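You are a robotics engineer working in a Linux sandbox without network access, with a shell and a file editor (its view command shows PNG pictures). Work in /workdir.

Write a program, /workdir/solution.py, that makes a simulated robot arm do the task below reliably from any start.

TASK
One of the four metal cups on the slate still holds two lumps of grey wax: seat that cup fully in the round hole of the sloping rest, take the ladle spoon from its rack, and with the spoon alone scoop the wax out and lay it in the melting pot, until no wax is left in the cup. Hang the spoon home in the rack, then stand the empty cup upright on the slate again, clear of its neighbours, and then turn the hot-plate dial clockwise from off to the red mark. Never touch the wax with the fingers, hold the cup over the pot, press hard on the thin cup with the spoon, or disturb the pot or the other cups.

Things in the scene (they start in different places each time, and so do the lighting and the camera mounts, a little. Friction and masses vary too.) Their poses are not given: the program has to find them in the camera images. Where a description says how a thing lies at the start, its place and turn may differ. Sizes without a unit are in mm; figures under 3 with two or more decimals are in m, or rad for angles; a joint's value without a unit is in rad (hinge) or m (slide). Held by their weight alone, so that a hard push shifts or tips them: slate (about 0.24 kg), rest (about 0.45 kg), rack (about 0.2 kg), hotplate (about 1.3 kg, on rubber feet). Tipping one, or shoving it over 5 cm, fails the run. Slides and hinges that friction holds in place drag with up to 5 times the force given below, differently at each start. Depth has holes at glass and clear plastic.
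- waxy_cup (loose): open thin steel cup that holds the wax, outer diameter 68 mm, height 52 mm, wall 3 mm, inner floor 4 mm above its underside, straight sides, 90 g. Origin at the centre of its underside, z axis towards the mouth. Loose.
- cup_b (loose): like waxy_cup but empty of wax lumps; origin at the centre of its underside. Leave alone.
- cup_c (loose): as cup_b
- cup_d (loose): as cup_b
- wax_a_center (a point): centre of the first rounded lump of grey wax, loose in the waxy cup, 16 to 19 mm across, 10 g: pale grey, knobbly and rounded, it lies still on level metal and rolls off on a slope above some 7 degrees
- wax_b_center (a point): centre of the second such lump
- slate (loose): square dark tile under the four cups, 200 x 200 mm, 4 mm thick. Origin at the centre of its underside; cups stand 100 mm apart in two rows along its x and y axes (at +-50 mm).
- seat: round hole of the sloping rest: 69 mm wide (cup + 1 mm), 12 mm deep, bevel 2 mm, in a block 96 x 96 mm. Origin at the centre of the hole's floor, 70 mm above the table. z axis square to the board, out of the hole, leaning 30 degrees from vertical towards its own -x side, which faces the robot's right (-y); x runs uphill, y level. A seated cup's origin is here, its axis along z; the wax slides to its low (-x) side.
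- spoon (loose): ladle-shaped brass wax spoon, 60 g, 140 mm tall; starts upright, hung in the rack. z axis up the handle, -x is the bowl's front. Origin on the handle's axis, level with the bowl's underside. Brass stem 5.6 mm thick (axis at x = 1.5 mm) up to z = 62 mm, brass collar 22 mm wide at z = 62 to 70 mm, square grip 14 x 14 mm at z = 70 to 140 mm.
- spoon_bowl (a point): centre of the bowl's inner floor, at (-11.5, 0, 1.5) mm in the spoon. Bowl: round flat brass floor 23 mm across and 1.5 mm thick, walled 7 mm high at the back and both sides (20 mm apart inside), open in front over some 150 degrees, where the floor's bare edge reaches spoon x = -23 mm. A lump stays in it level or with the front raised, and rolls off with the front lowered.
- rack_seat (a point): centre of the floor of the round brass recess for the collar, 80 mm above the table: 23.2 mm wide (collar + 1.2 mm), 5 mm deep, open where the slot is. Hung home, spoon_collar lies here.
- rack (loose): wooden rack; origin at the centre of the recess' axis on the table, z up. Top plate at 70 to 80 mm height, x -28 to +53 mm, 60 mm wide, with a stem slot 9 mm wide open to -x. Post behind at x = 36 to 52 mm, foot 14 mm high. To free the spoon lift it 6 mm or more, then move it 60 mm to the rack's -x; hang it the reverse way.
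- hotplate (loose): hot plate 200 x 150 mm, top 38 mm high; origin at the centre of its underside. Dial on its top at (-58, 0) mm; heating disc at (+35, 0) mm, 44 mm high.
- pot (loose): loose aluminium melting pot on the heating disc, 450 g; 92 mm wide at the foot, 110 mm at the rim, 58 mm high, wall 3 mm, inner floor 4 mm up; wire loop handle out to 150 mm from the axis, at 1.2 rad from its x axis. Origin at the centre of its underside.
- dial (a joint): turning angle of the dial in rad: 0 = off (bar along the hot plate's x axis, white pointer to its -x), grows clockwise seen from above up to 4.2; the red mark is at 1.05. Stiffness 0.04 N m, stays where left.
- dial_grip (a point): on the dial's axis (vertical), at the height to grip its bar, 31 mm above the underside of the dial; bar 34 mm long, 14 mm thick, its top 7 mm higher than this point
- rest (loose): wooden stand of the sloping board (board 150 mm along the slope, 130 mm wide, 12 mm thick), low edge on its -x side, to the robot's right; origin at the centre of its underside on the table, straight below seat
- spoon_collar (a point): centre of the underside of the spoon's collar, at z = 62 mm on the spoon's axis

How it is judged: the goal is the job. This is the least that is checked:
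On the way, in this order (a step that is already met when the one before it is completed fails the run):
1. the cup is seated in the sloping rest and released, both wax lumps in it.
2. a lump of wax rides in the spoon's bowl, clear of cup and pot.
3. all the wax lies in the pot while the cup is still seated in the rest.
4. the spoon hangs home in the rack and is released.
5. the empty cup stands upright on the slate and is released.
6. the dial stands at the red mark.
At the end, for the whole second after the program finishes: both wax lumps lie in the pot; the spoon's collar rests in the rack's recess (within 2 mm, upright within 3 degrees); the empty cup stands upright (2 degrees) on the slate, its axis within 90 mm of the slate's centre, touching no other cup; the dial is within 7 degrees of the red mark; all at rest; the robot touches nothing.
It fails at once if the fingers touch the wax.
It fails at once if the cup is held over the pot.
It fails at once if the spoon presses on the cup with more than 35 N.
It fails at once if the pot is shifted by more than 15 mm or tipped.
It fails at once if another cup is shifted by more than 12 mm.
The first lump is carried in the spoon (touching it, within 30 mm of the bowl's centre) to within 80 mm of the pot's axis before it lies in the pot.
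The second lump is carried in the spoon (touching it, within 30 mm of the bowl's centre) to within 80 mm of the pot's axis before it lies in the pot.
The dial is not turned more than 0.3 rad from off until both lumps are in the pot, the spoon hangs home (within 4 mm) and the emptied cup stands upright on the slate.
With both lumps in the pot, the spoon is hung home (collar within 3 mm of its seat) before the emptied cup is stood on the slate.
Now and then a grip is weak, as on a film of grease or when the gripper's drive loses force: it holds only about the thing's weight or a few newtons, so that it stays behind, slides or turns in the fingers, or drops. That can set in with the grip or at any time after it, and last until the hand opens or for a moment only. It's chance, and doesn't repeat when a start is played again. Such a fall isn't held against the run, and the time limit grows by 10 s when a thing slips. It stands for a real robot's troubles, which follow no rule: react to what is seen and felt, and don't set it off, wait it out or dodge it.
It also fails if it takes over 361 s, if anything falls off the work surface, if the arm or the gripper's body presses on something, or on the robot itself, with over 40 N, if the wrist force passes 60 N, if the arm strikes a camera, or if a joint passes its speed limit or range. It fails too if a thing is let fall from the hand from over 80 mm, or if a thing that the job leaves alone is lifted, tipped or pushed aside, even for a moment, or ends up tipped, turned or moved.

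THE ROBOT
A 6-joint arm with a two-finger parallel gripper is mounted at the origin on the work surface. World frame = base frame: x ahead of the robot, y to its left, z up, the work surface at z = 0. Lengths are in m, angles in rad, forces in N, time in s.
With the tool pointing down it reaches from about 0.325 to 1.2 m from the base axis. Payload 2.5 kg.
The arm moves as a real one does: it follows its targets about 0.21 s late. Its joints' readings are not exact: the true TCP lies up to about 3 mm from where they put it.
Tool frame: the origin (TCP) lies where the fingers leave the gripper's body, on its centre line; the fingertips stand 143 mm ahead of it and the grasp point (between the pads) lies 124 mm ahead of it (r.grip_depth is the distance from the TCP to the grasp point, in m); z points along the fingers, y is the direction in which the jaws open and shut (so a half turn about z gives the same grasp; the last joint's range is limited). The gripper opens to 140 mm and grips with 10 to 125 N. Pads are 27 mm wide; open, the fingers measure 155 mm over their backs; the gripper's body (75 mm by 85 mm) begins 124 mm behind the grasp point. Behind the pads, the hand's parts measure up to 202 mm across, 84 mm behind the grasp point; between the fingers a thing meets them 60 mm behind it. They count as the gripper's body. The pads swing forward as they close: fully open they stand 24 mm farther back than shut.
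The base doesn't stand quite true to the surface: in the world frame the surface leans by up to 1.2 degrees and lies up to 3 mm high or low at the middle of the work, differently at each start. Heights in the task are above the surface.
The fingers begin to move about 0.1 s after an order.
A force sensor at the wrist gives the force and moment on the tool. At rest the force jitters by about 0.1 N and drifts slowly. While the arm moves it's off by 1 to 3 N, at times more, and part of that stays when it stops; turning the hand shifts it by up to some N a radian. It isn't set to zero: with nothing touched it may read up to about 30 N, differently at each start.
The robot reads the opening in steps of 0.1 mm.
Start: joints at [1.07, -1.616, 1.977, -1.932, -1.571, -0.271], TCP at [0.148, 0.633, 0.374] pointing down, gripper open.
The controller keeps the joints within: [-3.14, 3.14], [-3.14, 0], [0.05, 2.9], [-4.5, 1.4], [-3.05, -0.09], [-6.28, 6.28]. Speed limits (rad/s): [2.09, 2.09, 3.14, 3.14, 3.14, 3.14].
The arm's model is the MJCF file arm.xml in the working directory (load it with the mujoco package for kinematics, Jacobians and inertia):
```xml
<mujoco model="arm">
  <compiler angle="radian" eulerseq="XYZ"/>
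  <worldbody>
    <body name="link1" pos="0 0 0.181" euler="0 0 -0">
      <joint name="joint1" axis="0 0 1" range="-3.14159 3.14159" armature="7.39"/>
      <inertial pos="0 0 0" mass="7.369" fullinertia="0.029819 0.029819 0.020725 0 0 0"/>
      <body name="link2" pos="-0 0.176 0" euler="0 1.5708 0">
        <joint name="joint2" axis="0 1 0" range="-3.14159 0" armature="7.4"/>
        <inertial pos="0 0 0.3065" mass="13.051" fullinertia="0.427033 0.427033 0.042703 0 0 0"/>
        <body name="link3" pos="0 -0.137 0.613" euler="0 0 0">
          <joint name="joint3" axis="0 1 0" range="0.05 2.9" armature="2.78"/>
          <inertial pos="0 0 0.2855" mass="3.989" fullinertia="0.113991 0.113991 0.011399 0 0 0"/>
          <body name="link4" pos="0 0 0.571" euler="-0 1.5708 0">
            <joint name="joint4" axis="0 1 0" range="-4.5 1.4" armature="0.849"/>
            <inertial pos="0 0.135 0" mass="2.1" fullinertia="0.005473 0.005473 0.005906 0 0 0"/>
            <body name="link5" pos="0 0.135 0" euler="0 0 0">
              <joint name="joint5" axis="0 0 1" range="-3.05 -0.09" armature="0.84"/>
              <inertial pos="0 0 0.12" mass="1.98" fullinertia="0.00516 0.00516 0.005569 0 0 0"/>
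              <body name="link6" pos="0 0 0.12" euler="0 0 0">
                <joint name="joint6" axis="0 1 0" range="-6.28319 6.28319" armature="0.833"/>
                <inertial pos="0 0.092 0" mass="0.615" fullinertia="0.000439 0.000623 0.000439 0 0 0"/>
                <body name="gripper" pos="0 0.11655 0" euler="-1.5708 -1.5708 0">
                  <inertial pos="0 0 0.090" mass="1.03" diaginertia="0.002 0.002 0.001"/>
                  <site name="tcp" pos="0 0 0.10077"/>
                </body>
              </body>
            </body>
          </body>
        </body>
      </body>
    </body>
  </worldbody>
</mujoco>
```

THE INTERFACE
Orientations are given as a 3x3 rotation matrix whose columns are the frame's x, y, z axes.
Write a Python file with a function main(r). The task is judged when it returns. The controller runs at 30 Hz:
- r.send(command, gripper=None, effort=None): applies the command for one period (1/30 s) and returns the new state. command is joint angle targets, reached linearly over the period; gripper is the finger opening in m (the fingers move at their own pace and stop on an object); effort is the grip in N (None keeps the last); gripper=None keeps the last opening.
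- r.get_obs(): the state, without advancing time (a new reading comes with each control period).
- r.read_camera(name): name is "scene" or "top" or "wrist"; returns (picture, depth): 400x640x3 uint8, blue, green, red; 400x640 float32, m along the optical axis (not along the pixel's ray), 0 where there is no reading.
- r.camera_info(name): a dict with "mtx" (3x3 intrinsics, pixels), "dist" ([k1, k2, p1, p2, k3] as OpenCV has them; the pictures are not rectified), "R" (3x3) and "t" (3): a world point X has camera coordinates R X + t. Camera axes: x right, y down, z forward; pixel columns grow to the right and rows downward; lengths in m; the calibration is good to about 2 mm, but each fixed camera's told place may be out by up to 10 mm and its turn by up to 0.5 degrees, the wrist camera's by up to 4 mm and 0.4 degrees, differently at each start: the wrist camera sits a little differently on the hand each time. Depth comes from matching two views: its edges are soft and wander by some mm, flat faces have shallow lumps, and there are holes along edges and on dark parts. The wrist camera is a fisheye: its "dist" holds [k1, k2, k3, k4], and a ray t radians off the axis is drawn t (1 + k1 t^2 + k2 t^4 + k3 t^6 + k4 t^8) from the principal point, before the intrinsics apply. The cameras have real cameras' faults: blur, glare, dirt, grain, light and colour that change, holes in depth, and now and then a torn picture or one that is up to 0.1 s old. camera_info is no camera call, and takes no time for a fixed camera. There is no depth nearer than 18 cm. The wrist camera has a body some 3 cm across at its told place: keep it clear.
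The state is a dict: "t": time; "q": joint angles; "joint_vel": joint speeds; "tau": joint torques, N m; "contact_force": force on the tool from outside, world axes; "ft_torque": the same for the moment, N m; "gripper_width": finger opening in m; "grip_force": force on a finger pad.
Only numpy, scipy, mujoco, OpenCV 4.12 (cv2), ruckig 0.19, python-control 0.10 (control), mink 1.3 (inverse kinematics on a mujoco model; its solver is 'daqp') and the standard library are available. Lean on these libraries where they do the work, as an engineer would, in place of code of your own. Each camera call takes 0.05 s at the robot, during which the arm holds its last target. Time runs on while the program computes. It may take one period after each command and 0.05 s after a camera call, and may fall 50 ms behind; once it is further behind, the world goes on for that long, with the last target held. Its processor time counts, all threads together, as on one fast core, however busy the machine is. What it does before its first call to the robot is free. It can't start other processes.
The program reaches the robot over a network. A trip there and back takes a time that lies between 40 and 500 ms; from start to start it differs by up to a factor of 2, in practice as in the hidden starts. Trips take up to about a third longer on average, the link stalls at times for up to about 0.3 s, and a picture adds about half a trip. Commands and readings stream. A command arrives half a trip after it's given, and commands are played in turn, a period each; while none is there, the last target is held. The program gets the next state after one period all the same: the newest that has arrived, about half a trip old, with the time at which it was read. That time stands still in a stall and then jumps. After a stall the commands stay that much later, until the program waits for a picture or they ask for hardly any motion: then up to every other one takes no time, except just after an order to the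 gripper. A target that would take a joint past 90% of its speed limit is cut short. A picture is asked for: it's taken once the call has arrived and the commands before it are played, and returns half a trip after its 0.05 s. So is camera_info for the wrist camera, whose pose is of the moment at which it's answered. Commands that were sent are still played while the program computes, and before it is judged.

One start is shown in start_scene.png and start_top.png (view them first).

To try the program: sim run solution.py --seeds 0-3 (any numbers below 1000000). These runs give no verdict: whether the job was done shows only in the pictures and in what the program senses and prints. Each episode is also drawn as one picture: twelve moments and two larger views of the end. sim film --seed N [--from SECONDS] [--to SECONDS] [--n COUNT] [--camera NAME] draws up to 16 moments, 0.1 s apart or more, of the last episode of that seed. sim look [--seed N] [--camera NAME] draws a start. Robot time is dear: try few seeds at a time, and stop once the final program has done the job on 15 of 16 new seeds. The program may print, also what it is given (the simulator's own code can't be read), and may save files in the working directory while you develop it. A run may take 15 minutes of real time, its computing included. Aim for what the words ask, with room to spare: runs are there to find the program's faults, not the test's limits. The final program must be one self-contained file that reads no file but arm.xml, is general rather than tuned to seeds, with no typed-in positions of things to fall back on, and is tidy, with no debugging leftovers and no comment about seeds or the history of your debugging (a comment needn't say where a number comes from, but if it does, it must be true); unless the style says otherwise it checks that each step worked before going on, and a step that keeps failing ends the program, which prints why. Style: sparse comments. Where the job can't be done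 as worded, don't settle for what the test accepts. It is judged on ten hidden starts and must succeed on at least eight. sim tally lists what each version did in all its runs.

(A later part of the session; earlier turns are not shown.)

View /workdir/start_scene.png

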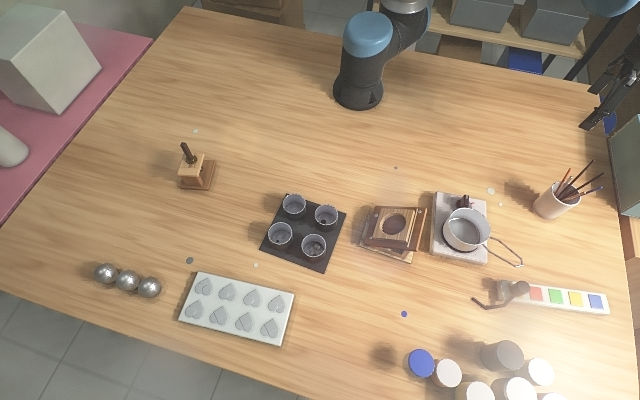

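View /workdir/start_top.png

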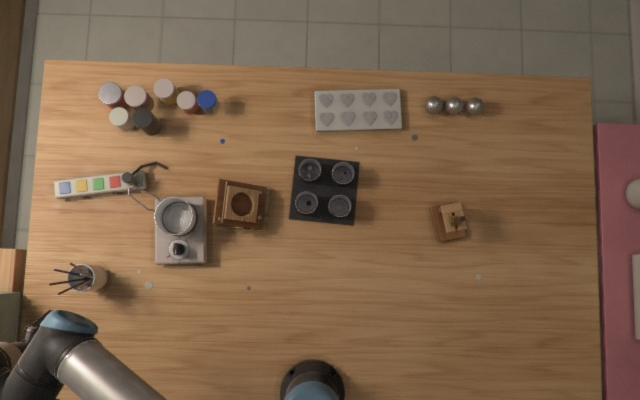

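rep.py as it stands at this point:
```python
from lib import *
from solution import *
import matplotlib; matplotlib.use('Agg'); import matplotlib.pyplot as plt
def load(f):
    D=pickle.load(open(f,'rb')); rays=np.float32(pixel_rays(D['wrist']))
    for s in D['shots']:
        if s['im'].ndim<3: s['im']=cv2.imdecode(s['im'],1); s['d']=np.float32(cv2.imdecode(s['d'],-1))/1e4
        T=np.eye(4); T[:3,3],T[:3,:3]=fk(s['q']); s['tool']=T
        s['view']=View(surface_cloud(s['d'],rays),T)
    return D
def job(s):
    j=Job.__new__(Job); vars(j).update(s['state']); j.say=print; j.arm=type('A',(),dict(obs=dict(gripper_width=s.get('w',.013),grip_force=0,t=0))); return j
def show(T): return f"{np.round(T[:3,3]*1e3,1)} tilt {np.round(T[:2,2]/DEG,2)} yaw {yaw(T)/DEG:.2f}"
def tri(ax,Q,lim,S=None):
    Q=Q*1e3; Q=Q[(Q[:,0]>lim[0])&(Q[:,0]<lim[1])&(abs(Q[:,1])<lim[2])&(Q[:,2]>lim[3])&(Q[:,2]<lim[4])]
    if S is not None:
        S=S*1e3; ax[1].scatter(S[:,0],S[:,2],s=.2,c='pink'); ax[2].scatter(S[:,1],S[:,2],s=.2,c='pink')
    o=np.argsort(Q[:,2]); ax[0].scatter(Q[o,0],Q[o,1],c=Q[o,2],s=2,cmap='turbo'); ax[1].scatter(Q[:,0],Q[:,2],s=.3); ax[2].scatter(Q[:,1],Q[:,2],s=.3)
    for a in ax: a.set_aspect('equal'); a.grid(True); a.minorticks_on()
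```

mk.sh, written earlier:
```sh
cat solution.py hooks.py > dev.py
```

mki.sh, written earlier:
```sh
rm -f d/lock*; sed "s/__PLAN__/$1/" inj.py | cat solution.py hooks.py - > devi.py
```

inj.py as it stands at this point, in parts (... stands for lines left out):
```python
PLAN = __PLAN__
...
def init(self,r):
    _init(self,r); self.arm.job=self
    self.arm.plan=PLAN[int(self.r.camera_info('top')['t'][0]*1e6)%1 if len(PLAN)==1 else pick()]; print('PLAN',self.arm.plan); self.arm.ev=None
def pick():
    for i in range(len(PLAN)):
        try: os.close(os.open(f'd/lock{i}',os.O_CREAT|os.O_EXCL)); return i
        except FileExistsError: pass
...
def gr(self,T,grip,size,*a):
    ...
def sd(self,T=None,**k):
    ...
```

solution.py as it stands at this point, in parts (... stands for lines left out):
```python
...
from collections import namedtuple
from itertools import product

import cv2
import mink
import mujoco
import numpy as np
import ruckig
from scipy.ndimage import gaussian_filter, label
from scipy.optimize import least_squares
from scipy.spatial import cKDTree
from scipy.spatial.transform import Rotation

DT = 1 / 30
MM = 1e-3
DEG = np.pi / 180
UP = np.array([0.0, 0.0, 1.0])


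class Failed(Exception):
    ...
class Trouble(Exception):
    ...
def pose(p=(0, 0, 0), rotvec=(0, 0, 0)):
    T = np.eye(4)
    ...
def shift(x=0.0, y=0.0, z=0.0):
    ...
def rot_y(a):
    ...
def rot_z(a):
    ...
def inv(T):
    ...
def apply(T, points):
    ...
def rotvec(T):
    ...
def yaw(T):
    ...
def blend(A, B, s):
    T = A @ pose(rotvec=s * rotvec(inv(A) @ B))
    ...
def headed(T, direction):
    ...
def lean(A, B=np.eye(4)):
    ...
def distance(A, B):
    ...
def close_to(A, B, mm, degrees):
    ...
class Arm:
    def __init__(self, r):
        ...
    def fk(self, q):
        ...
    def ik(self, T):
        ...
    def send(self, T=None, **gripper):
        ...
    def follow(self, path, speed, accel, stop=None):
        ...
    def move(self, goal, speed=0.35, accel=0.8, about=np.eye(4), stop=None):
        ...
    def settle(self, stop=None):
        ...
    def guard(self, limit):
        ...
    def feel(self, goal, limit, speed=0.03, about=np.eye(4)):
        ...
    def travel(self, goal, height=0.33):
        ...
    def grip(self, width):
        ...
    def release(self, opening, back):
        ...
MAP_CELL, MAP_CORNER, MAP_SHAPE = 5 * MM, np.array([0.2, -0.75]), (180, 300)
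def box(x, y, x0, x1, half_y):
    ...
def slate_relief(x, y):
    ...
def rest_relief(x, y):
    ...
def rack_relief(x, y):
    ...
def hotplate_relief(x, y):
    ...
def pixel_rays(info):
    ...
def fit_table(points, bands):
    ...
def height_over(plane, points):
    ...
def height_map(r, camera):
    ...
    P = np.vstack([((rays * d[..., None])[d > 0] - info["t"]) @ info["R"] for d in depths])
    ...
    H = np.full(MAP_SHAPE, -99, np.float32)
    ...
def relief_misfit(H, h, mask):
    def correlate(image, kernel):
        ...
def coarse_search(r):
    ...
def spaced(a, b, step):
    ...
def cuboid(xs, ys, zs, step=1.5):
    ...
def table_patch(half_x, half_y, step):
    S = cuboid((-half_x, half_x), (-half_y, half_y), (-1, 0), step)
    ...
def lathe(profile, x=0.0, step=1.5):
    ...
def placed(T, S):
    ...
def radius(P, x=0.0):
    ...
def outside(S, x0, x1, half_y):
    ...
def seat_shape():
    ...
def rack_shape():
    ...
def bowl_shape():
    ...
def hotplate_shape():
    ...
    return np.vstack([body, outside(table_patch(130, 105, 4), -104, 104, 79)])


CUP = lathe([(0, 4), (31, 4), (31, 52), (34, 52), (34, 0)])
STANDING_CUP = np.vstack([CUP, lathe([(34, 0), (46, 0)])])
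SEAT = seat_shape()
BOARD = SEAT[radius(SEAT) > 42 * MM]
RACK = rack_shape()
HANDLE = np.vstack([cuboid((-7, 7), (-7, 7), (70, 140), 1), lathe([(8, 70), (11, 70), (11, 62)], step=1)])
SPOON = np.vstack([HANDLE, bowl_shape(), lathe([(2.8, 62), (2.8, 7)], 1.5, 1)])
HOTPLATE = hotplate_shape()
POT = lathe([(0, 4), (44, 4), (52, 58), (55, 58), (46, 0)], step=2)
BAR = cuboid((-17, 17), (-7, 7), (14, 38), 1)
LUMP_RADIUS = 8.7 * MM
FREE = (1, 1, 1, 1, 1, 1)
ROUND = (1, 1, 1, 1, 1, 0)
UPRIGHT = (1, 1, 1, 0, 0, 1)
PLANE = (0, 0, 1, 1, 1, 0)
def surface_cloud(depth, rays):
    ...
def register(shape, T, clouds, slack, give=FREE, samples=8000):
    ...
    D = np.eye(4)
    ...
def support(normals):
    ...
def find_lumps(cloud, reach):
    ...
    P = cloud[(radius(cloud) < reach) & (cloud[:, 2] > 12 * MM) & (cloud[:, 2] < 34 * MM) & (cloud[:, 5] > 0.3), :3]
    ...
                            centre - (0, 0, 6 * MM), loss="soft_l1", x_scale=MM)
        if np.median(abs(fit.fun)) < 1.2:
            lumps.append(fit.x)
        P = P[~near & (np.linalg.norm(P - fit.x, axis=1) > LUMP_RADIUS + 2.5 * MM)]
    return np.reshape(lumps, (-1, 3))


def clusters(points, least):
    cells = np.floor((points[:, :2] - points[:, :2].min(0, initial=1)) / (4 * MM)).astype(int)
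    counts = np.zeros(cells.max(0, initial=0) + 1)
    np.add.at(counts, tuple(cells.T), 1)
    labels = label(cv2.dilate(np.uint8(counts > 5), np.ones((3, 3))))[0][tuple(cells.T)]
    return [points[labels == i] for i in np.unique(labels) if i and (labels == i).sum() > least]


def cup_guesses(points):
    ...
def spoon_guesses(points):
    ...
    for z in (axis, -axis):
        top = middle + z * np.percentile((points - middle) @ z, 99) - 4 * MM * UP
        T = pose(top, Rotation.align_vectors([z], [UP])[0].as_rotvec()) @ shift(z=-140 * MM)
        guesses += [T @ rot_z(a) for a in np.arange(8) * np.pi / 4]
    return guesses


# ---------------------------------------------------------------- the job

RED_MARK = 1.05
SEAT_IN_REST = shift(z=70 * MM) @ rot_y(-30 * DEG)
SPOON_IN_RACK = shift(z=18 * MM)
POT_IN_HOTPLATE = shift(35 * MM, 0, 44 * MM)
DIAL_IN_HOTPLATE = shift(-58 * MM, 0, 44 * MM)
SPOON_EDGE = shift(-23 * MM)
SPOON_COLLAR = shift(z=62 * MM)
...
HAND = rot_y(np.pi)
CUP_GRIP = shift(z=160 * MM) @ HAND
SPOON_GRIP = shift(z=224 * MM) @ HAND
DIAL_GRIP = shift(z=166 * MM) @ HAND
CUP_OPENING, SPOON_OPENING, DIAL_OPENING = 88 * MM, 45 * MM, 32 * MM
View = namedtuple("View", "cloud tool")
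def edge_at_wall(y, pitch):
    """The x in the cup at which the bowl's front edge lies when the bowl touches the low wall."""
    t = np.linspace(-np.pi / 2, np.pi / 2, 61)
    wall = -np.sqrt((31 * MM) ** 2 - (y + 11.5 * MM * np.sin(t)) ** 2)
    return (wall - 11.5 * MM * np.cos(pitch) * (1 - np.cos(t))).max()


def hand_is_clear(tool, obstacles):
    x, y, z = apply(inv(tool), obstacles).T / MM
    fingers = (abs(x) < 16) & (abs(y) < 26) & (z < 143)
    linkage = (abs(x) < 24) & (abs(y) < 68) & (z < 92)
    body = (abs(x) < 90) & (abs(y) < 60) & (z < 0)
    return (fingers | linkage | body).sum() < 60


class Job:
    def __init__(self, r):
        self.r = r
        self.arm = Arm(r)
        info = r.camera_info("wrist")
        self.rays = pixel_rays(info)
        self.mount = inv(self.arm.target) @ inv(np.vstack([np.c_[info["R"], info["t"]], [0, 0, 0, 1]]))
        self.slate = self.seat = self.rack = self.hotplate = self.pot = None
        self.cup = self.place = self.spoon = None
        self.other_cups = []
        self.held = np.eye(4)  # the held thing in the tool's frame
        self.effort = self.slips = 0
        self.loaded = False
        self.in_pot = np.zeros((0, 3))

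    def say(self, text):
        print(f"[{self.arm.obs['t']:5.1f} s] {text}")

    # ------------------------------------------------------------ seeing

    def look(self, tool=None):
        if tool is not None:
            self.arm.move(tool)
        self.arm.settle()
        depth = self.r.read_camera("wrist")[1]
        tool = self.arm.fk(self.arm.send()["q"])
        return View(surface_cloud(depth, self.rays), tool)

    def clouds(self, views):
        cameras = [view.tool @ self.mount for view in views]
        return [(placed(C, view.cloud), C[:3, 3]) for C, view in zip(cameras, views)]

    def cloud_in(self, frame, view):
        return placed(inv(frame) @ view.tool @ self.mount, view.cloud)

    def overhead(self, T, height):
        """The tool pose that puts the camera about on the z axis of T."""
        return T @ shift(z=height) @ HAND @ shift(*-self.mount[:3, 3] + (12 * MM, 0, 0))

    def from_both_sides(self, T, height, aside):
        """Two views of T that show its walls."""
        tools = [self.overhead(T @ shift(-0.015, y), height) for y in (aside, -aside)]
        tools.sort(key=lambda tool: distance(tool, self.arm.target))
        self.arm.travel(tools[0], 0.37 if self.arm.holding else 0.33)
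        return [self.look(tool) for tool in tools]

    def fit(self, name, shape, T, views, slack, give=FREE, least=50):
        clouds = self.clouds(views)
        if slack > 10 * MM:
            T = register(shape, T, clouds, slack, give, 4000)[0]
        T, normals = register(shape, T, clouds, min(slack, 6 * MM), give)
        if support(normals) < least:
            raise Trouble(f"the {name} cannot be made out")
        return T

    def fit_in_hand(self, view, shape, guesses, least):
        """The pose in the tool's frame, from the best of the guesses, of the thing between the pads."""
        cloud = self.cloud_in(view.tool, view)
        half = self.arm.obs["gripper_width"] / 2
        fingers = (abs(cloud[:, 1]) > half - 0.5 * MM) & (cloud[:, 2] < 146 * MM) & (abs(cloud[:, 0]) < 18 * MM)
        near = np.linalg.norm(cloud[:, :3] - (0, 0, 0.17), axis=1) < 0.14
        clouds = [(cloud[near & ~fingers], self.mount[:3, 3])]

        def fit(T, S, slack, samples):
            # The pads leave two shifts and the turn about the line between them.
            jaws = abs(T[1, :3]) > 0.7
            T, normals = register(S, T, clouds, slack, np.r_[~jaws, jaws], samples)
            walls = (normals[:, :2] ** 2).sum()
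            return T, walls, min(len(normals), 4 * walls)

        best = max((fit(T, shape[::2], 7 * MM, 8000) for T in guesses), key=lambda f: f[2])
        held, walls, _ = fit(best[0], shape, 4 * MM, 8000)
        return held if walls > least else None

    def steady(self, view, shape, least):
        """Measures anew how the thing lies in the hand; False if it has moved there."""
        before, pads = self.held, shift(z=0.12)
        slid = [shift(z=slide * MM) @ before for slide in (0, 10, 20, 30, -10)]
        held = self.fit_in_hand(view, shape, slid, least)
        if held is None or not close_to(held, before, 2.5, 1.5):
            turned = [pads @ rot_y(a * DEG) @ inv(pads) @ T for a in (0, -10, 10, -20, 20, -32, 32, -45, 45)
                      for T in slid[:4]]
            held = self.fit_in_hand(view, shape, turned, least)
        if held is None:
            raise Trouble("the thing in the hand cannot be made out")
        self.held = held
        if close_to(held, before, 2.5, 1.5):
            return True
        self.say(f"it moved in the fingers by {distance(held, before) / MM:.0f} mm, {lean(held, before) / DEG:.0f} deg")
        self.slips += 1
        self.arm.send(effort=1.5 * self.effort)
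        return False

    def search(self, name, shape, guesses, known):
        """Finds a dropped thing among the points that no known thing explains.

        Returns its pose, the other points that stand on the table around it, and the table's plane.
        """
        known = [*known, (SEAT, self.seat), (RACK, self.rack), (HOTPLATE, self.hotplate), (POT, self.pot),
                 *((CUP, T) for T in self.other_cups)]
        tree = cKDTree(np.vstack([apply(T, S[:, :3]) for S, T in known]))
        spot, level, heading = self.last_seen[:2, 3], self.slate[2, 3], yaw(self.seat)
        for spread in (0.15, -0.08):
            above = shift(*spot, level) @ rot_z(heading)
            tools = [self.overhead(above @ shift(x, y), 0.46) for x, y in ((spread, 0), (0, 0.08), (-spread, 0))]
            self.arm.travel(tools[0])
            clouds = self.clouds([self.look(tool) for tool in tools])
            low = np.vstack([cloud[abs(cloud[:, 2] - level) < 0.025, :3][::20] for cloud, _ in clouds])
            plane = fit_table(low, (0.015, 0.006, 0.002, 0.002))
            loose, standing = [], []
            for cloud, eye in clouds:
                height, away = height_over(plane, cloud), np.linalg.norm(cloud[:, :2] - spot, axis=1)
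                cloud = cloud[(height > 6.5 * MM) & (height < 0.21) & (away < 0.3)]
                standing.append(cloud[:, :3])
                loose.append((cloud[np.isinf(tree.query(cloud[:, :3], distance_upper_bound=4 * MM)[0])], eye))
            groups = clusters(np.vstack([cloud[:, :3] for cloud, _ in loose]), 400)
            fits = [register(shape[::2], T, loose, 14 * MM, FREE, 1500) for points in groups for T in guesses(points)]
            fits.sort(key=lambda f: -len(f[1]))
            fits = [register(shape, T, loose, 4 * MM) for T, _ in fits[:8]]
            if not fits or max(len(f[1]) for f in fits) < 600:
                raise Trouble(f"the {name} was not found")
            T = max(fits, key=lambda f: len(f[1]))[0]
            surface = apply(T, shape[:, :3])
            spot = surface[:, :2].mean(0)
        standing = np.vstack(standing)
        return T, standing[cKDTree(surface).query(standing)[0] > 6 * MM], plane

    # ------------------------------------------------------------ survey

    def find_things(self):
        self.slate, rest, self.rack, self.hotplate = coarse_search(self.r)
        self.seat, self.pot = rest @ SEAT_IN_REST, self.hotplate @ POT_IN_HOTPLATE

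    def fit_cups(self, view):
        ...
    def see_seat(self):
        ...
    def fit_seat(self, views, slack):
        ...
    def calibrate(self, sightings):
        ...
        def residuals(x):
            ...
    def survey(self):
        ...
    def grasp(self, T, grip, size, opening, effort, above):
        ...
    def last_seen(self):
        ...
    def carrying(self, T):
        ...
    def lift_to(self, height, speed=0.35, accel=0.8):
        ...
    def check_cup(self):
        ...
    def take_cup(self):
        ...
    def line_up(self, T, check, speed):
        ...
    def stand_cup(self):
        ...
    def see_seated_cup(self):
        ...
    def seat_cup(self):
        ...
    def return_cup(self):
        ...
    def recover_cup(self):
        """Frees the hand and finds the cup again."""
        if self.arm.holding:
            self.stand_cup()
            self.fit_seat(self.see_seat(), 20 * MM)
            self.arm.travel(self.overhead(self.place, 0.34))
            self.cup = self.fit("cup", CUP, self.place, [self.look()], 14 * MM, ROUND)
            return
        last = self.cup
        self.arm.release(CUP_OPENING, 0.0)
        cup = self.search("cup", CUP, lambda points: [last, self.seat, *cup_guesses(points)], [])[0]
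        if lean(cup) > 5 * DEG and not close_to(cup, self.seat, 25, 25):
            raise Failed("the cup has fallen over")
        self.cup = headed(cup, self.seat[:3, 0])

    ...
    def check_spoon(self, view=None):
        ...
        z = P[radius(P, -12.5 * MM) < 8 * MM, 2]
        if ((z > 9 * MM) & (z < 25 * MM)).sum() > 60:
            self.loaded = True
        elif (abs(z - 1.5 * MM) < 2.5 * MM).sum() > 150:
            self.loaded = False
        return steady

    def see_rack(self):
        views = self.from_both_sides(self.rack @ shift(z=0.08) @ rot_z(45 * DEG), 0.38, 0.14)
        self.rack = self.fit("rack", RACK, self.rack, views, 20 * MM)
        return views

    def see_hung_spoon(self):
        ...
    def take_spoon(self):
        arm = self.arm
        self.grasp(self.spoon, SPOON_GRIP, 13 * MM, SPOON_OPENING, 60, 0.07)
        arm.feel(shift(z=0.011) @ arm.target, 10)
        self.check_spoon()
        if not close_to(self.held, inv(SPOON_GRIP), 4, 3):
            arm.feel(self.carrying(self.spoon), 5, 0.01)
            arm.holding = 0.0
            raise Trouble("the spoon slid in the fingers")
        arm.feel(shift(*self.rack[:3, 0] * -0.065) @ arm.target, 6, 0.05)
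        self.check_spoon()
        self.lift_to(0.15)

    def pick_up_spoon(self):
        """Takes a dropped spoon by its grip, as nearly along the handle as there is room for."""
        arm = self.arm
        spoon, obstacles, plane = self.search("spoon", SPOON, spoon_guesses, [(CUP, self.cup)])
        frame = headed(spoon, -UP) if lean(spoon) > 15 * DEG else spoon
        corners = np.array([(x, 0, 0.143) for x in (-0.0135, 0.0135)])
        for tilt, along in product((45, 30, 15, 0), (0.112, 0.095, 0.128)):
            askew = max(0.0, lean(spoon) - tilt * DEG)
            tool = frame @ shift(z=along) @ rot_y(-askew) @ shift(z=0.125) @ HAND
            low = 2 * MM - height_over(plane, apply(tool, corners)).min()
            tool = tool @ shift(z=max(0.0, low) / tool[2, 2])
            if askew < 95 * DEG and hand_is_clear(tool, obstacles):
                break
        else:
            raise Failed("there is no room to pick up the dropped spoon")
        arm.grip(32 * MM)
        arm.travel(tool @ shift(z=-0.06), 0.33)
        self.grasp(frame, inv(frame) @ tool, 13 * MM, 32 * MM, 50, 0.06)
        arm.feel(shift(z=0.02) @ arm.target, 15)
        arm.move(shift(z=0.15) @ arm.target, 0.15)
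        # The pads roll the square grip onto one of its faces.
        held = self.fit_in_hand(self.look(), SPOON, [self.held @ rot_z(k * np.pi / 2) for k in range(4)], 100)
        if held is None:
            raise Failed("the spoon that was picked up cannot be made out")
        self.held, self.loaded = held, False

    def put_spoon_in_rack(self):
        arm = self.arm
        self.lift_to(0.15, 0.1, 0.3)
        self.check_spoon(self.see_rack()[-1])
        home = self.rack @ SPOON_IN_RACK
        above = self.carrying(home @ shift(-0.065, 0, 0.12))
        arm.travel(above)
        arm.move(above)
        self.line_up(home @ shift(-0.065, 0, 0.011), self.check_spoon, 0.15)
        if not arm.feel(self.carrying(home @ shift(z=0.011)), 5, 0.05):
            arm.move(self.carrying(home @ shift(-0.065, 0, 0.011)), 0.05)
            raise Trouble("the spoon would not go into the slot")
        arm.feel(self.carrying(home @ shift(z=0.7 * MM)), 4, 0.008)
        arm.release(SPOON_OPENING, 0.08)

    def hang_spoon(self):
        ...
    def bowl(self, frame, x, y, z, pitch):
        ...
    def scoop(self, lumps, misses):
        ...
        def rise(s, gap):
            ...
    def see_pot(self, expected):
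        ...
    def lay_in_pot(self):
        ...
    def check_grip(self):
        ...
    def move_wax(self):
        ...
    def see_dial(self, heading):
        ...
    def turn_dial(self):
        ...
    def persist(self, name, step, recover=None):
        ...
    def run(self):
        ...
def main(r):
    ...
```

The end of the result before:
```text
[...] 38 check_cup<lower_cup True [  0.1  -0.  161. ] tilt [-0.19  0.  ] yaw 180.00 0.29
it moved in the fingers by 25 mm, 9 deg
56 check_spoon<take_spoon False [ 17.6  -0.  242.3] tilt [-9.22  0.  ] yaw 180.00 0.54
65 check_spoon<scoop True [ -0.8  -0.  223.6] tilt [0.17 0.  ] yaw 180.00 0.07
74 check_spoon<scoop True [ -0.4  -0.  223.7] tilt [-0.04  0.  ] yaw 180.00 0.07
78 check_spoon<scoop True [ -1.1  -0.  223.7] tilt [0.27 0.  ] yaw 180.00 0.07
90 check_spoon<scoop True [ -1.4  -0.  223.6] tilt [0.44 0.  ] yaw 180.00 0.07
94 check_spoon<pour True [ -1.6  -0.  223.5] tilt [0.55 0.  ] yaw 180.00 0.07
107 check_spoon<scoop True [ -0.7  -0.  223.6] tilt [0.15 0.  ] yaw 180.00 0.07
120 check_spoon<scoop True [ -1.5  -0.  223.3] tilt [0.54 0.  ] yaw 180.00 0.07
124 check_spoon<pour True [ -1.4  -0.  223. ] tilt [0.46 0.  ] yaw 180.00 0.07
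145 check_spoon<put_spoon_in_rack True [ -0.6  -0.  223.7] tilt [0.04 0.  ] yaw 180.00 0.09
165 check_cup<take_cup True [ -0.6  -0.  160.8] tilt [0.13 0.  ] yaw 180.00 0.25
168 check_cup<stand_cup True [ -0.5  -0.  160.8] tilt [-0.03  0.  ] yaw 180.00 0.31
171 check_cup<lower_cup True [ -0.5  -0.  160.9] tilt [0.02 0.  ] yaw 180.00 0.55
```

```bash
cd /workdir; python - <<'E'
s=open('solution.py').read()
s=s.replace('''        arm.feel(shift(z=0.011) @ arm.target, 10)
        self.check_spoon()
''','''        arm.feel(shift(z=0.011) @ arm.target, 10)
        self.steady(self.without_rack(self.look()), SPOON, 100)
''')
s=s.replace('''        arm.feel(shift(*self.rack[:3, 0] * -0.065) @ arm.target, 6, 0.05)
        self.check_spoon()
''','''        arm.feel(shift(*self.rack[:3, 0] * -0.065) @ arm.target, 6, 0.05)
        self.check_spoon(self.without_rack(self.look()))
''')
s=s.replace("self.line_up(home @ shift(-0.065, 0, 0.011), self.check_spoon, 0.15)","self.line_up(home @ shift(-0.065, 0, 0.011), lambda: self.check_spoon(self.without_rack(self.look())), 0.15)")
s=s.replace('''    def see_rack(self):''','''    def without_rack(self, view):
        """Leaves out the table and the rack's level faces, which could pass for the bowl or the collar."""
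        P = self.cloud_in(self.rack, view)
        x, z = P[:, 0] / MM, P[:, 2] / MM
        return View(view.cloud[(z > 17) & ~((z > 68) & (z < 86.5) & (x > -31))], view.tool)

    def see_rack(self):''')
s=s.replace("best = max((fit(T, shape[::2], 7 * MM, 8000) for T in guesses)","best = max((fit(T, shape[::2], 7 * MM, 8000) for T in guesses)")
open('solution.py','w').write(s)
E
sh mk.sh
cat > a.py <<'E'
from rep import *
import time
def J(s):
    j=Job.__new__(Job); vars(j).update(s['state']); j.say=print; j.slips=0;j.effort=0
    j.arm=type('A',(),dict(obs=dict(gripper_width=s['w']),send=lambda **k:0)); return j
for f in sorted(glob.glob('d/run_*')):
  for s in load(f)['shots']:
    if 'check_spoon<take' in s['tag']:
        j=J(s); v=j.without_rack(s['view']); h=j.held.copy()
        a=j.steady(v,SPOON,100); r=show(j.held)
        j.held=shift(z=-.011)@h; j.say=lambda x:0; j.steady(v,SPOON,100)
        print(f,round(s['t']),a,r,'| from a wrong start',np.round(j.held[2,3]*1e3,1))
E
python a.py
```

```text
d/run_21360.pkl 53 True [ -0.1  -0.  224.3] tilt [0.18 0.  ] yaw 180.00 | from a wrong start 224.3
d/run_21364.pkl 58 True [  0.1  -0.  224.2] tilt [-0.05  0.  ] yaw 180.00 | from a wrong start 224.2
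d/run_21365.pkl 56 True [ -0.4  -0.  223.9] tilt [-0.05  0.  ] yaw 180.00 | from a wrong start 223.9
d/run_21366.pkl 58 True [  0.4  -0.  224.5] tilt [0.06 0.  ] yaw 180.00 | from a wrong start 224.5
d/run_5999.pkl 57 True [ -0.1   0.  224. ] tilt [0.03 0.  ] yaw 180.00 | from a wrong start 224.0
d/run_5999.pkl 60 True [  0.3   0.  224. ] tilt [-0.22  0.  ] yaw 180.00 | from a wrong start 224.0
d/run_6001.pkl 72 True [  0.5   0.  224. ] tilt [-0.28  0.  ] yaw 180.00 | from a wrong start 224.0
d/run_6001.pkl 75 True [  0.2   0.  223.7] tilt [-0.09  0.  ] yaw 180.00 | from a wrong start 223.7
d/run_6001.pkl 134 True [  0.2   0.  224.2] tilt [-0.09  0.  ] yaw 180.00 | from a wrong start 224.2
d/run_6001.pkl 137 True [  0.    0.  223.9] tilt [0.06 0.  ] yaw 180.00 | from a wrong start 223.9
d/run_6002.pkl 55 True [ -1.1   0.  223.6] tilt [0.26 0.  ] yaw 180.00 | from a wrong start 223.6
Traceback (most recent call last):
  File "/workdir/a.py", line 10, in <module>
    a=j.steady(v,SPOON,100); r=show(j.held)
  File "/workdir/solution.py", line 629, in steady
    raise Trouble("the thing in the hand cannot be made out")
solution.Trouble: the thing in the hand cannot be made out
```

```bash
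cd /workdir; python - <<'E'
s=open('solution.py').read()
def between(a,b,new):
    global s
    i=s.index(a); j=s.index(b,i); s=s[:i]+new+s[j:]
between("        arm.feel(shift(z=0.011) @ arm.target, 10)","        self.check_spoon(self.without_rack(self.look()))\n        self.lift","""        lifted = shift(z=0.011) @ arm.target
        arm.feel(lifted, 10)
        held = self.fit_in_hand(self.without_rack(self.look()), SPOON, slid(self.held), 100)
        firm = held is not None and close_to(held, self.held, 4, 3)
        if not (firm and arm.feel(shift(*self.rack[:3, 0] * -0.065) @ lifted, 6, 0.05)):
            arm.move(lifted, 0.05)
            if held is not None:
                arm.feel(shift(z=1 * MM) @ self.spoon @ inv(held), 5, 0.008)
            arm.release(SPOON_OPENING, 0.08)
            raise Trouble("the spoon did not come out of the rack with the hand")
""")
s=s.replace("""        slid = [shift(z=slide * MM) @ before for slide in (0, 10, 20, 30, -10)]
        held = self.fit_in_hand(view, shape, slid, least)""","""        held = self.fit_in_hand(view, shape, slid(before), least)""").replace("for T in slid[:4]]","for T in slid(before)[:4]]")
s=s.replace("def hand_is_clear",'''def slid(held):
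    """Where a held thing may lie after sliding along the fingers."""
    return [shift(z=mm * MM) @ held for mm in (0, 10, 20, 30, -10)]


def hand_is_clear''')
open('solution.py','w').write(s)
E
sh mk.sh; sed -i 's/^def pick():/def pick():\n    import time; time.sleep((os.getpid()%50)*0.02)/' inj.py
sh mki.sh "[[(2,7.0,15,.006)],[(1,0.0,32,.004),(3,0.0,25,.004)],[(2,25,1,.0015),(4,2.5,1,.003)],[(2,31,15,.006)]]"; sim run devi.py --seeds 0,10,11,12 > o4.txt; grep -v "held" o4.txt | cut -c1-170
```

```text
seed 0: ran (233.12 s, 13.67 s of it while the program computed)
  peaks (forces smoothed over 0.04 s; joint_speed as a share of its limit): {'wrist_N': 19.99, 'joint_speed': 0.54}
  printed:
    PLAN [(1, 0.0, 32, 0.004), (3, 0.0, 25, 0.004)]
    [  0.0 s] done: find the things
    [ 24.7 s] done: survey them closely
    INJECTED 32.5417
    [ 33.4 s] it moved in the fingers by 15 mm, 0 deg
       felt something 35.825 take_cup
    [ 35.8 s] trouble: the cup slid in the fingers
    [ 50.3 s]    search [ 633.5 -153.5    7. ] tilt [ 0.53 -0.34] yaw 1.54 lean 1
    [ 70.8 s] done: seat the cup
    INJECTED 82.8833
    [ 86.1 s] trouble: the spoon did not come out of the rack with the hand
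    [132.6 s] lumps in the pot: 1
    [163.7 s] lumps in the pot: 2
    [166.8 s] done: move the wax
    [187.6 s] done: hang the spoon
    [209.3 s] done: return the cup
       low support dial 148
    [215.4 s] the dial stands at -0.6 deg
       low support dial 143
    [231.0 s] the dial stands at 60.9 deg
    [231.0 s] done: turn the dial
    REC d/run_19132.pkl
seed 10: ran (81.82 s, 8.91 s of it while the program computed)
  peaks (forces smoothed over 0.04 s; joint_speed as a share of its limit): {'wrist_N': 4.7, 'joint_speed': 0.46}
  printed:
    PLAN [(2, 7.0, 15, 0.006)]
    [  0.0 s] done: find the things
       low support rest 146
    [ 25.2 s] done: survey them closely
    [ 45.7 s] done: seat the cup
    INJECTED 64.2667
    [ 64.7 s] trouble: the thing fell out of the hand
    [ 78.6 s]    search [691.  -22.4  11.2] tilt [-57.26   0.  ] yaw 99.80 lean 92
    Stopped: there is no room to pick up the dropped spoon
    REC d/run_19131.pkl
seed 11: ran (105.67 s, 10.63 s of it while the program computed)
  peaks (forces smoothed over 0.04 s; joint_speed as a share of its limit): {'wrist_N': 5.5, 'joint_speed': 0.5}
  printed:
    PLAN [(2, 31, 15, 0.006)]
    [  0.0 s] done: find the things
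    [ 23.1 s] done: survey them closely
    [ 43.5 s] done: seat the cup
    INJECTED 85.95
    [ 86.3 s] trouble: the thing fell out of the hand
    [101.2 s]    search [898.6 545.4  82.3] tilt [-56.77  -7.73] yaw -155.26 lean 89
    Stopped: there is no room to pick up the dropped spoon
    REC d/run_19133.pkl
seed 12: ran (194.52 s, 9.38 s of it while the program computed)
  peaks (forces smoothed over 0.04 s; joint_speed as a share of its limit): {'wrist_N': 9.01, 'joint_speed': 0.45}
  printed:
    PLAN [(2, 25, 1, 0.0015), (4, 2.5, 1, 0.003)]
    [  0.0 s] done: find the things
       low support rest 146
    [ 25.1 s] done: survey them closely
    [ 47.4 s] done: seat the cup
    INJECTED 83.4
    [ 94.3 s] lumps in the pot: 1
    [125.1 s] lumps in the pot: 2
    [127.9 s] done: move the wax
    [148.5 s] done: hang the spoon
    [171.4 s] done: return the cup
    [177.7 s] the dial stands at 0.6 deg
    INJECTED 185.325
    [192.5 s] the dial stands at 60.4 deg
    [192.5 s] done: turn the dial
    REC d/run_19135.pkl
seed 0 drawn, picture: /workdir/pics/film_37_0.png
seed 10 drawn, picture: /workdir/pics/film_37_10.png
seed 11 drawn, picture: /workdir/pics/film_37_11.png
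seed 12 drawn, picture: /workdir/pics/film_37_12.png
4 run
```

```bash
cd /workdir; cat > a.py <<'E'
from rep import *
ims=[]
for f in ('d/run_19131.pkl','d/run_19133.pkl'):
    S=[s for s in load(f)['shots'] if 'search' in s['tag']]
    ims+= [np.hstack([s['im'] for s in S[:3]]),np.hstack([s['im'] for s in S[3:]])]
cv2.imwrite('v.png',np.vstack(ims))
E
python a.py
```

View /workdir/v.png

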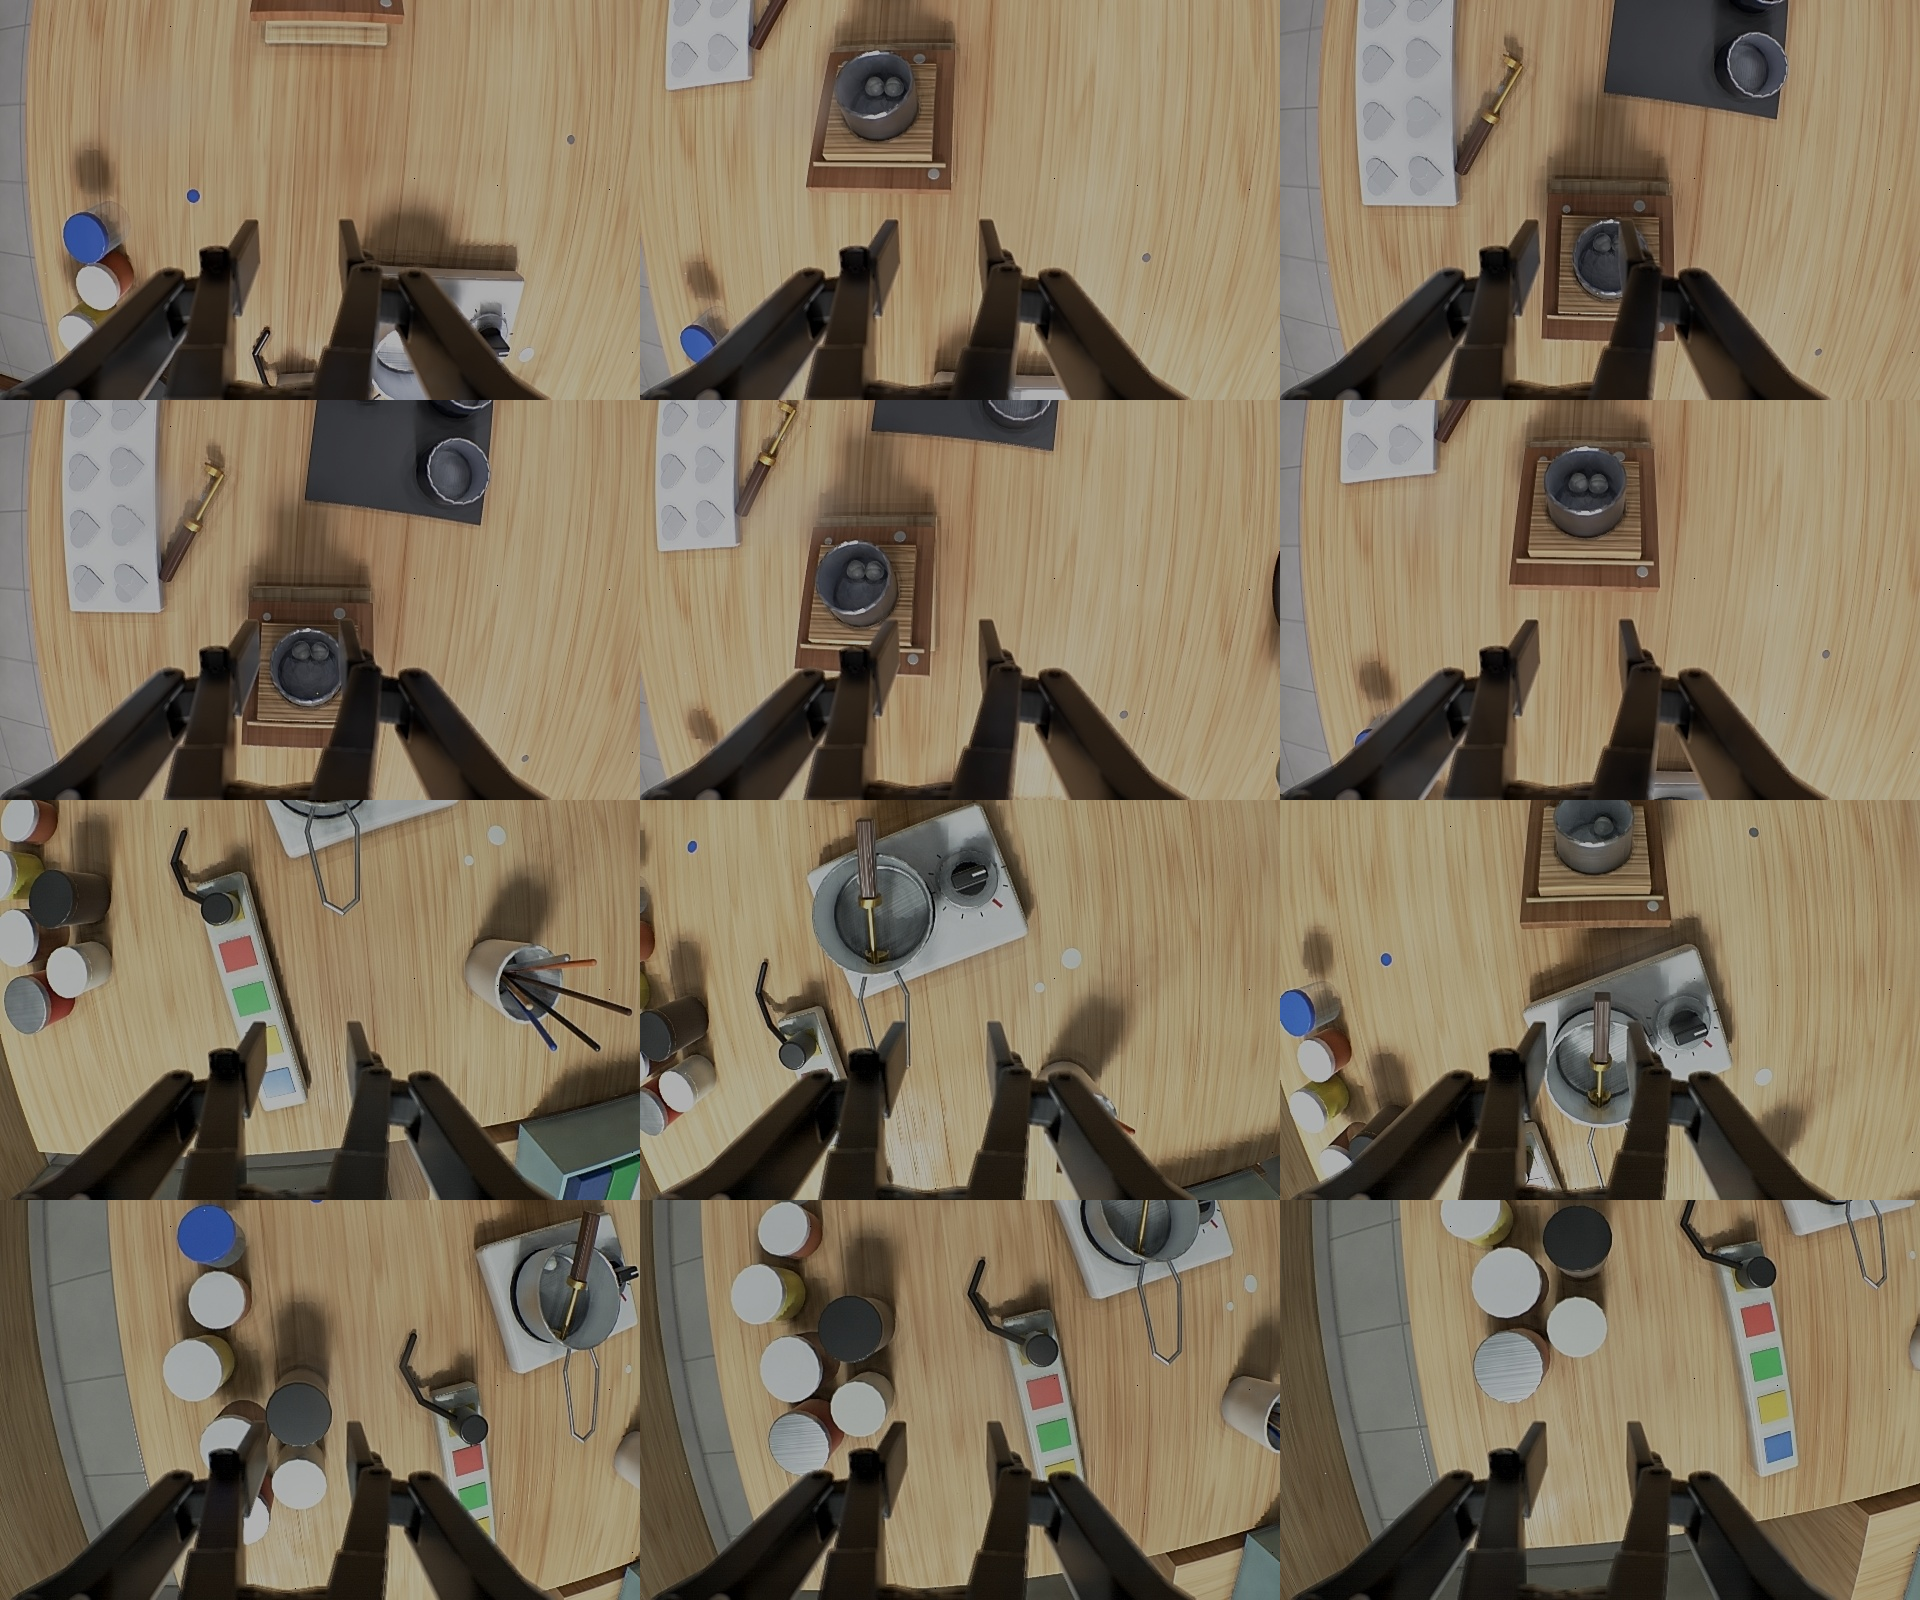

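```bash
cd /workdir; python - <<'E'
s=open('solution.py').read()
def between(a,b,new):
    global s
    i=s.index(a); j=s.index(b,i); s=s[:i]+new+s[j:]
between("def clusters(","# ---------------------------------------------------------------- the job",'''def thinned(points, cell):
    return points[np.unique(np.floor(points / cell), axis=0, return_index=True)[1]]


def clusters(points, least):
    pairs = cKDTree(points).query_pairs(8 * MM, output_type="ndarray")
    links = coo_matrix((np.ones(len(pairs)), pairs.T), shape=(len(points),) * 2)
    labels = connected_components(links, directed=False)[1]
    return [points[labels == i] for i in np.flatnonzero(np.bincount(labels) >= least)]


def find_cup(clouds):
    """Fits of an upright cup to each cluster of points."""
    fits = []
    for P in clusters(thinned(np.vstack([cloud[:, :3] for cloud, _ in clouds]), 3 * MM), 150):
        low, high = np.percentile(P, (2, 98), axis=0)
        guess = shift(*(low + high)[:2] / 2, high[2] - 52 * MM)
        fits.append(register(CUP, guess, clouds, 14 * MM, ROUND, 3000)[0])
    return fits


def find_spoon(clouds):
    """Fits of the spoon to each slender cluster of points."""
    points = thinned(np.vstack([cloud[:, :3] for cloud, _ in clouds]), 3 * MM)
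    around = cKDTree(points).query_ball_point(points, 25 * MM)
    slender = [len(i) > 10 and np.linalg.eigvalsh(np.cov(points[i].T))[1] < (5.8 * MM) ** 2 for i in around]
    fits = []
    for P in clusters(points[np.array(slender, bool)], 50):
        middle, axis = P.mean(0), np.linalg.eigh(np.cov(P.T))[1][:, 2]
        for z in (axis, -axis):
            end = middle + z * ((P - middle) @ z).max() - 4 * MM * UP
            T = pose(end, Rotation.align_vectors([z], [UP])[0].as_rotvec())
            tries = [register(HANDLE[::2], T @ shift(z=-down * MM) @ rot_z(a), clouds, 10 * MM, FREE, 1500)[0]
                     for down in (140, 128, 116, 104) for a in (0, 30 * DEG, 60 * DEG)]
            handle = max(tries, key=lambda T: merit(HANDLE, T, clouds))
            fits += [handle @ rot_z(k * np.pi / 2) for k in range(4)]
    return fits


def merit(shape, T, clouds):
    """The number of points on a shape, less the number that lie close by but off it."""
    P = apply(inv(T), np.vstack([cloud[:, :3] for cloud, _ in clouds]))
    P = P[(radius(P) < 0.06) & (abs(P[:, 2] - 0.07) < 0.1)]
    apart = cKDTree(shape[:, :3]).query(P, distance_upper_bound=12 * MM)[0]
    return (apart < 1.7 * MM).sum() - ((apart > 2.5 * MM) & np.isfinite(apart)).sum()


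''')
between("    def search(","    # ------------------------------------------------------------ survey",'''    def loose_points(self, views, spot, known):
        """The table's plane, what stands on it around the spot, and the clouds that no known thing explains."""
        clouds = self.clouds(views)
        low = np.vstack([cloud[abs(cloud[:, 2] - self.slate[2, 3]) < 0.025, :3][::20] for cloud, _ in clouds])
        plane = fit_table(low, (0.015, 0.006, 0.002, 0.002))
        known = [*known, (SEAT, self.seat), (REST_FOOT, self.seat @ inv(SEAT_IN_REST)), (RACK, self.rack),
                 (HOTPLATE, self.hotplate), (POT, self.pot), *((CUP, T) for T in self.other_cups)]
        tree = cKDTree(np.vstack([apply(T, S[:, :3]) for S, T in known]))
        standing, loose = [], []
        for cloud, eye in clouds:
            height, away = height_over(plane, cloud), np.linalg.norm(cloud[:, :2] - spot, axis=1)
            cloud = cloud[(height > 6.5 * MM) & (height < 0.21) & (away < 0.3)]
            standing.append(cloud[:, :3])
            loose.append((cloud[np.isinf(tree.query(cloud[:, :3], distance_upper_bound=4 * MM)[0])], eye))
        return plane, np.vstack(standing), loose

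    def search(self, name, shape, find, known):
        """Finds a dropped thing; returns its pose, the obstacles around it and the table's plane."""
        spot = self.last_seen[:2, 3]
        for spread in (0.15, -0.07):
            above = shift(*spot, self.slate[2, 3]) @ rot_z(yaw(self.seat))
            tools = [self.overhead(above @ shift(x, y), 0.46) for x, y in ((spread, 0), (0, 0.08), (-spread, 0))]
            self.arm.travel(tools[0])
            plane, standing, loose = self.loose_points([self.look(tool) for tool in tools], spot, known)
            fits = [register(shape, T, loose, 4 * MM)[0] for T in find(loose)]
            merits = [merit(shape, T, loose) for T in fits]
            if max(merits, default=0) < 400:
                raise Trouble(f"the {name} was not found")
            T = fits[np.argmax(merits)]
            surface = apply(T, shape[:, :3])
            spot = surface[:, :2].mean(0)
        return T, standing[cKDTree(surface).query(standing)[0] > 6 * MM], plane

''')
s=s.replace("lambda points: [last, self.seat, *cup_guesses(points)]","lambda clouds: [self.cup, self.seat, *find_cup(clouds)]").replace("        last = self.cup\n","").replace("SPOON, spoon_guesses,","SPOON, find_spoon,")
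s=s.replace("RACK = rack_shape()","REST_FOOT = cuboid((-75, 75), (-65, 65), (0, 12), 3)\nRACK = rack_shape()")
s=s.replace("from scipy.ndimage import gaussian_filter, label\nfrom scipy.optimize import least_squares\n","from scipy.ndimage import gaussian_filter\nfrom scipy.optimize import least_squares\nfrom scipy.sparse import coo_matrix\nfrom scipy.sparse.csgraph import connected_components\n")
open('solution.py','w').write(s)
E
sh mk.sh
cat > a.py <<'E'
from rep import *
import time
ims=[]
for f,sl,cup in (('5999',slice(0,2),0),('6001',slice(0,2),1),('6001',slice(2,4),0),('6002',slice(0,2),0),('19131',slice(0,3),0),('19131',slice(3,6),0),('19133',slice(0,3),0),('19132',slice(0,3),1)):
    D=load(f'd/run_{f}.pkl'); S=[s for s in D['shots'] if 'search' in s['tag']][sl]
    j=Job.__new__(Job); vars(j).update(S[0]['state']); 
    j.other_cups=[T for T in j.fit_cups(D['shots'][3]['view']) if distance(T,j.place)>.03]
    t=time.time(); spot=np.mean([s['tool'][:2,3] for s in S],0)
    plane,st,loose=j.loose_points([s['view'] for s in S],spot,[] if cup else [(CUP,j.cup)])
    shape,find=(CUP,find_cup) if cup else (SPOON,find_spoon)
    fits=[register(shape,T,loose,.004)[0] for T in find(loose)]; m=[merit(shape,T,loose) for T in fits]
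    T=fits[np.argmax(m)]; print(f,np.sort(m)[::-1][:8],len(m),show(T),round(lean(T)/DEG),round(time.time()-t,1))
    best=None
    for s in S:
        P=apply(inv(s['tool']@j.mount)@T,shape[::12,:3]); uv=cv2.fisheye.projectPoints(P[None],np.zeros(3),np.zeros(3),D['wrist']['mtx'],D['wrist']['dist'])[0][0]
        im=s['im'].copy()
        for u,v in uv: cv2.circle(im,(int(round(u)),int(round(v))),0,(0,255,0))
        c=abs(uv[:,1].mean()-110)
        if best is None or c<best[0]: best=(c,im)
    ims.append(best[1][:300,100:580])
cv2.imwrite('v.png',np.vstack([np.hstack(ims[:4]),np.hstack(ims[4:])]))
E
python a.py
```

View /workdir/v.png

```text
5999 [704 704 701 700 699 694 694 694] 24 [594.2  53.3  81. ] tilt [57.01 -4.92] yaw 95.31 93 1.3
6001 [4643] 1 [ 437.2 -157.6    5.5] tilt [0.76 0.54] yaw 0.40 1 0.2
6001 [1215 1138 1051 1017  461  423  228  187] 16 [503.1 127.9 116.1] tilt [ -1.69 -38.17] yaw 84.60 138 0.8
6002 [1647 1625 1542 1541 1467 1465 1455 1455] 16 [ 305.5 -521.6   23.2] tilt [23.68 52.03] yaw 156.55 94 1.0
19131 [660 656 635 599 377 377 377 376] 32 [ 705.1 -171.6   17.2] tilt [28.03 49.85] yaw 164.15 94 1.6
19131 [845 733 710 707 707 704 701 698] 24 [ 704.3 -172.9   16.5] tilt [27.86 49.96] yaw 163.79 93 1.7
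19133 [2009 1967 1947 1824  274  274  271  270] 72 [509.3 475.6  65.3] tilt [ -7.13 -52.54] yaw 81.04 68 4.5
19132 [ 4484 -3209] 2 [ 633.2 -153.3    6.9] tilt [ 0.49 -0.43] yaw 2.27 1 0.3
```

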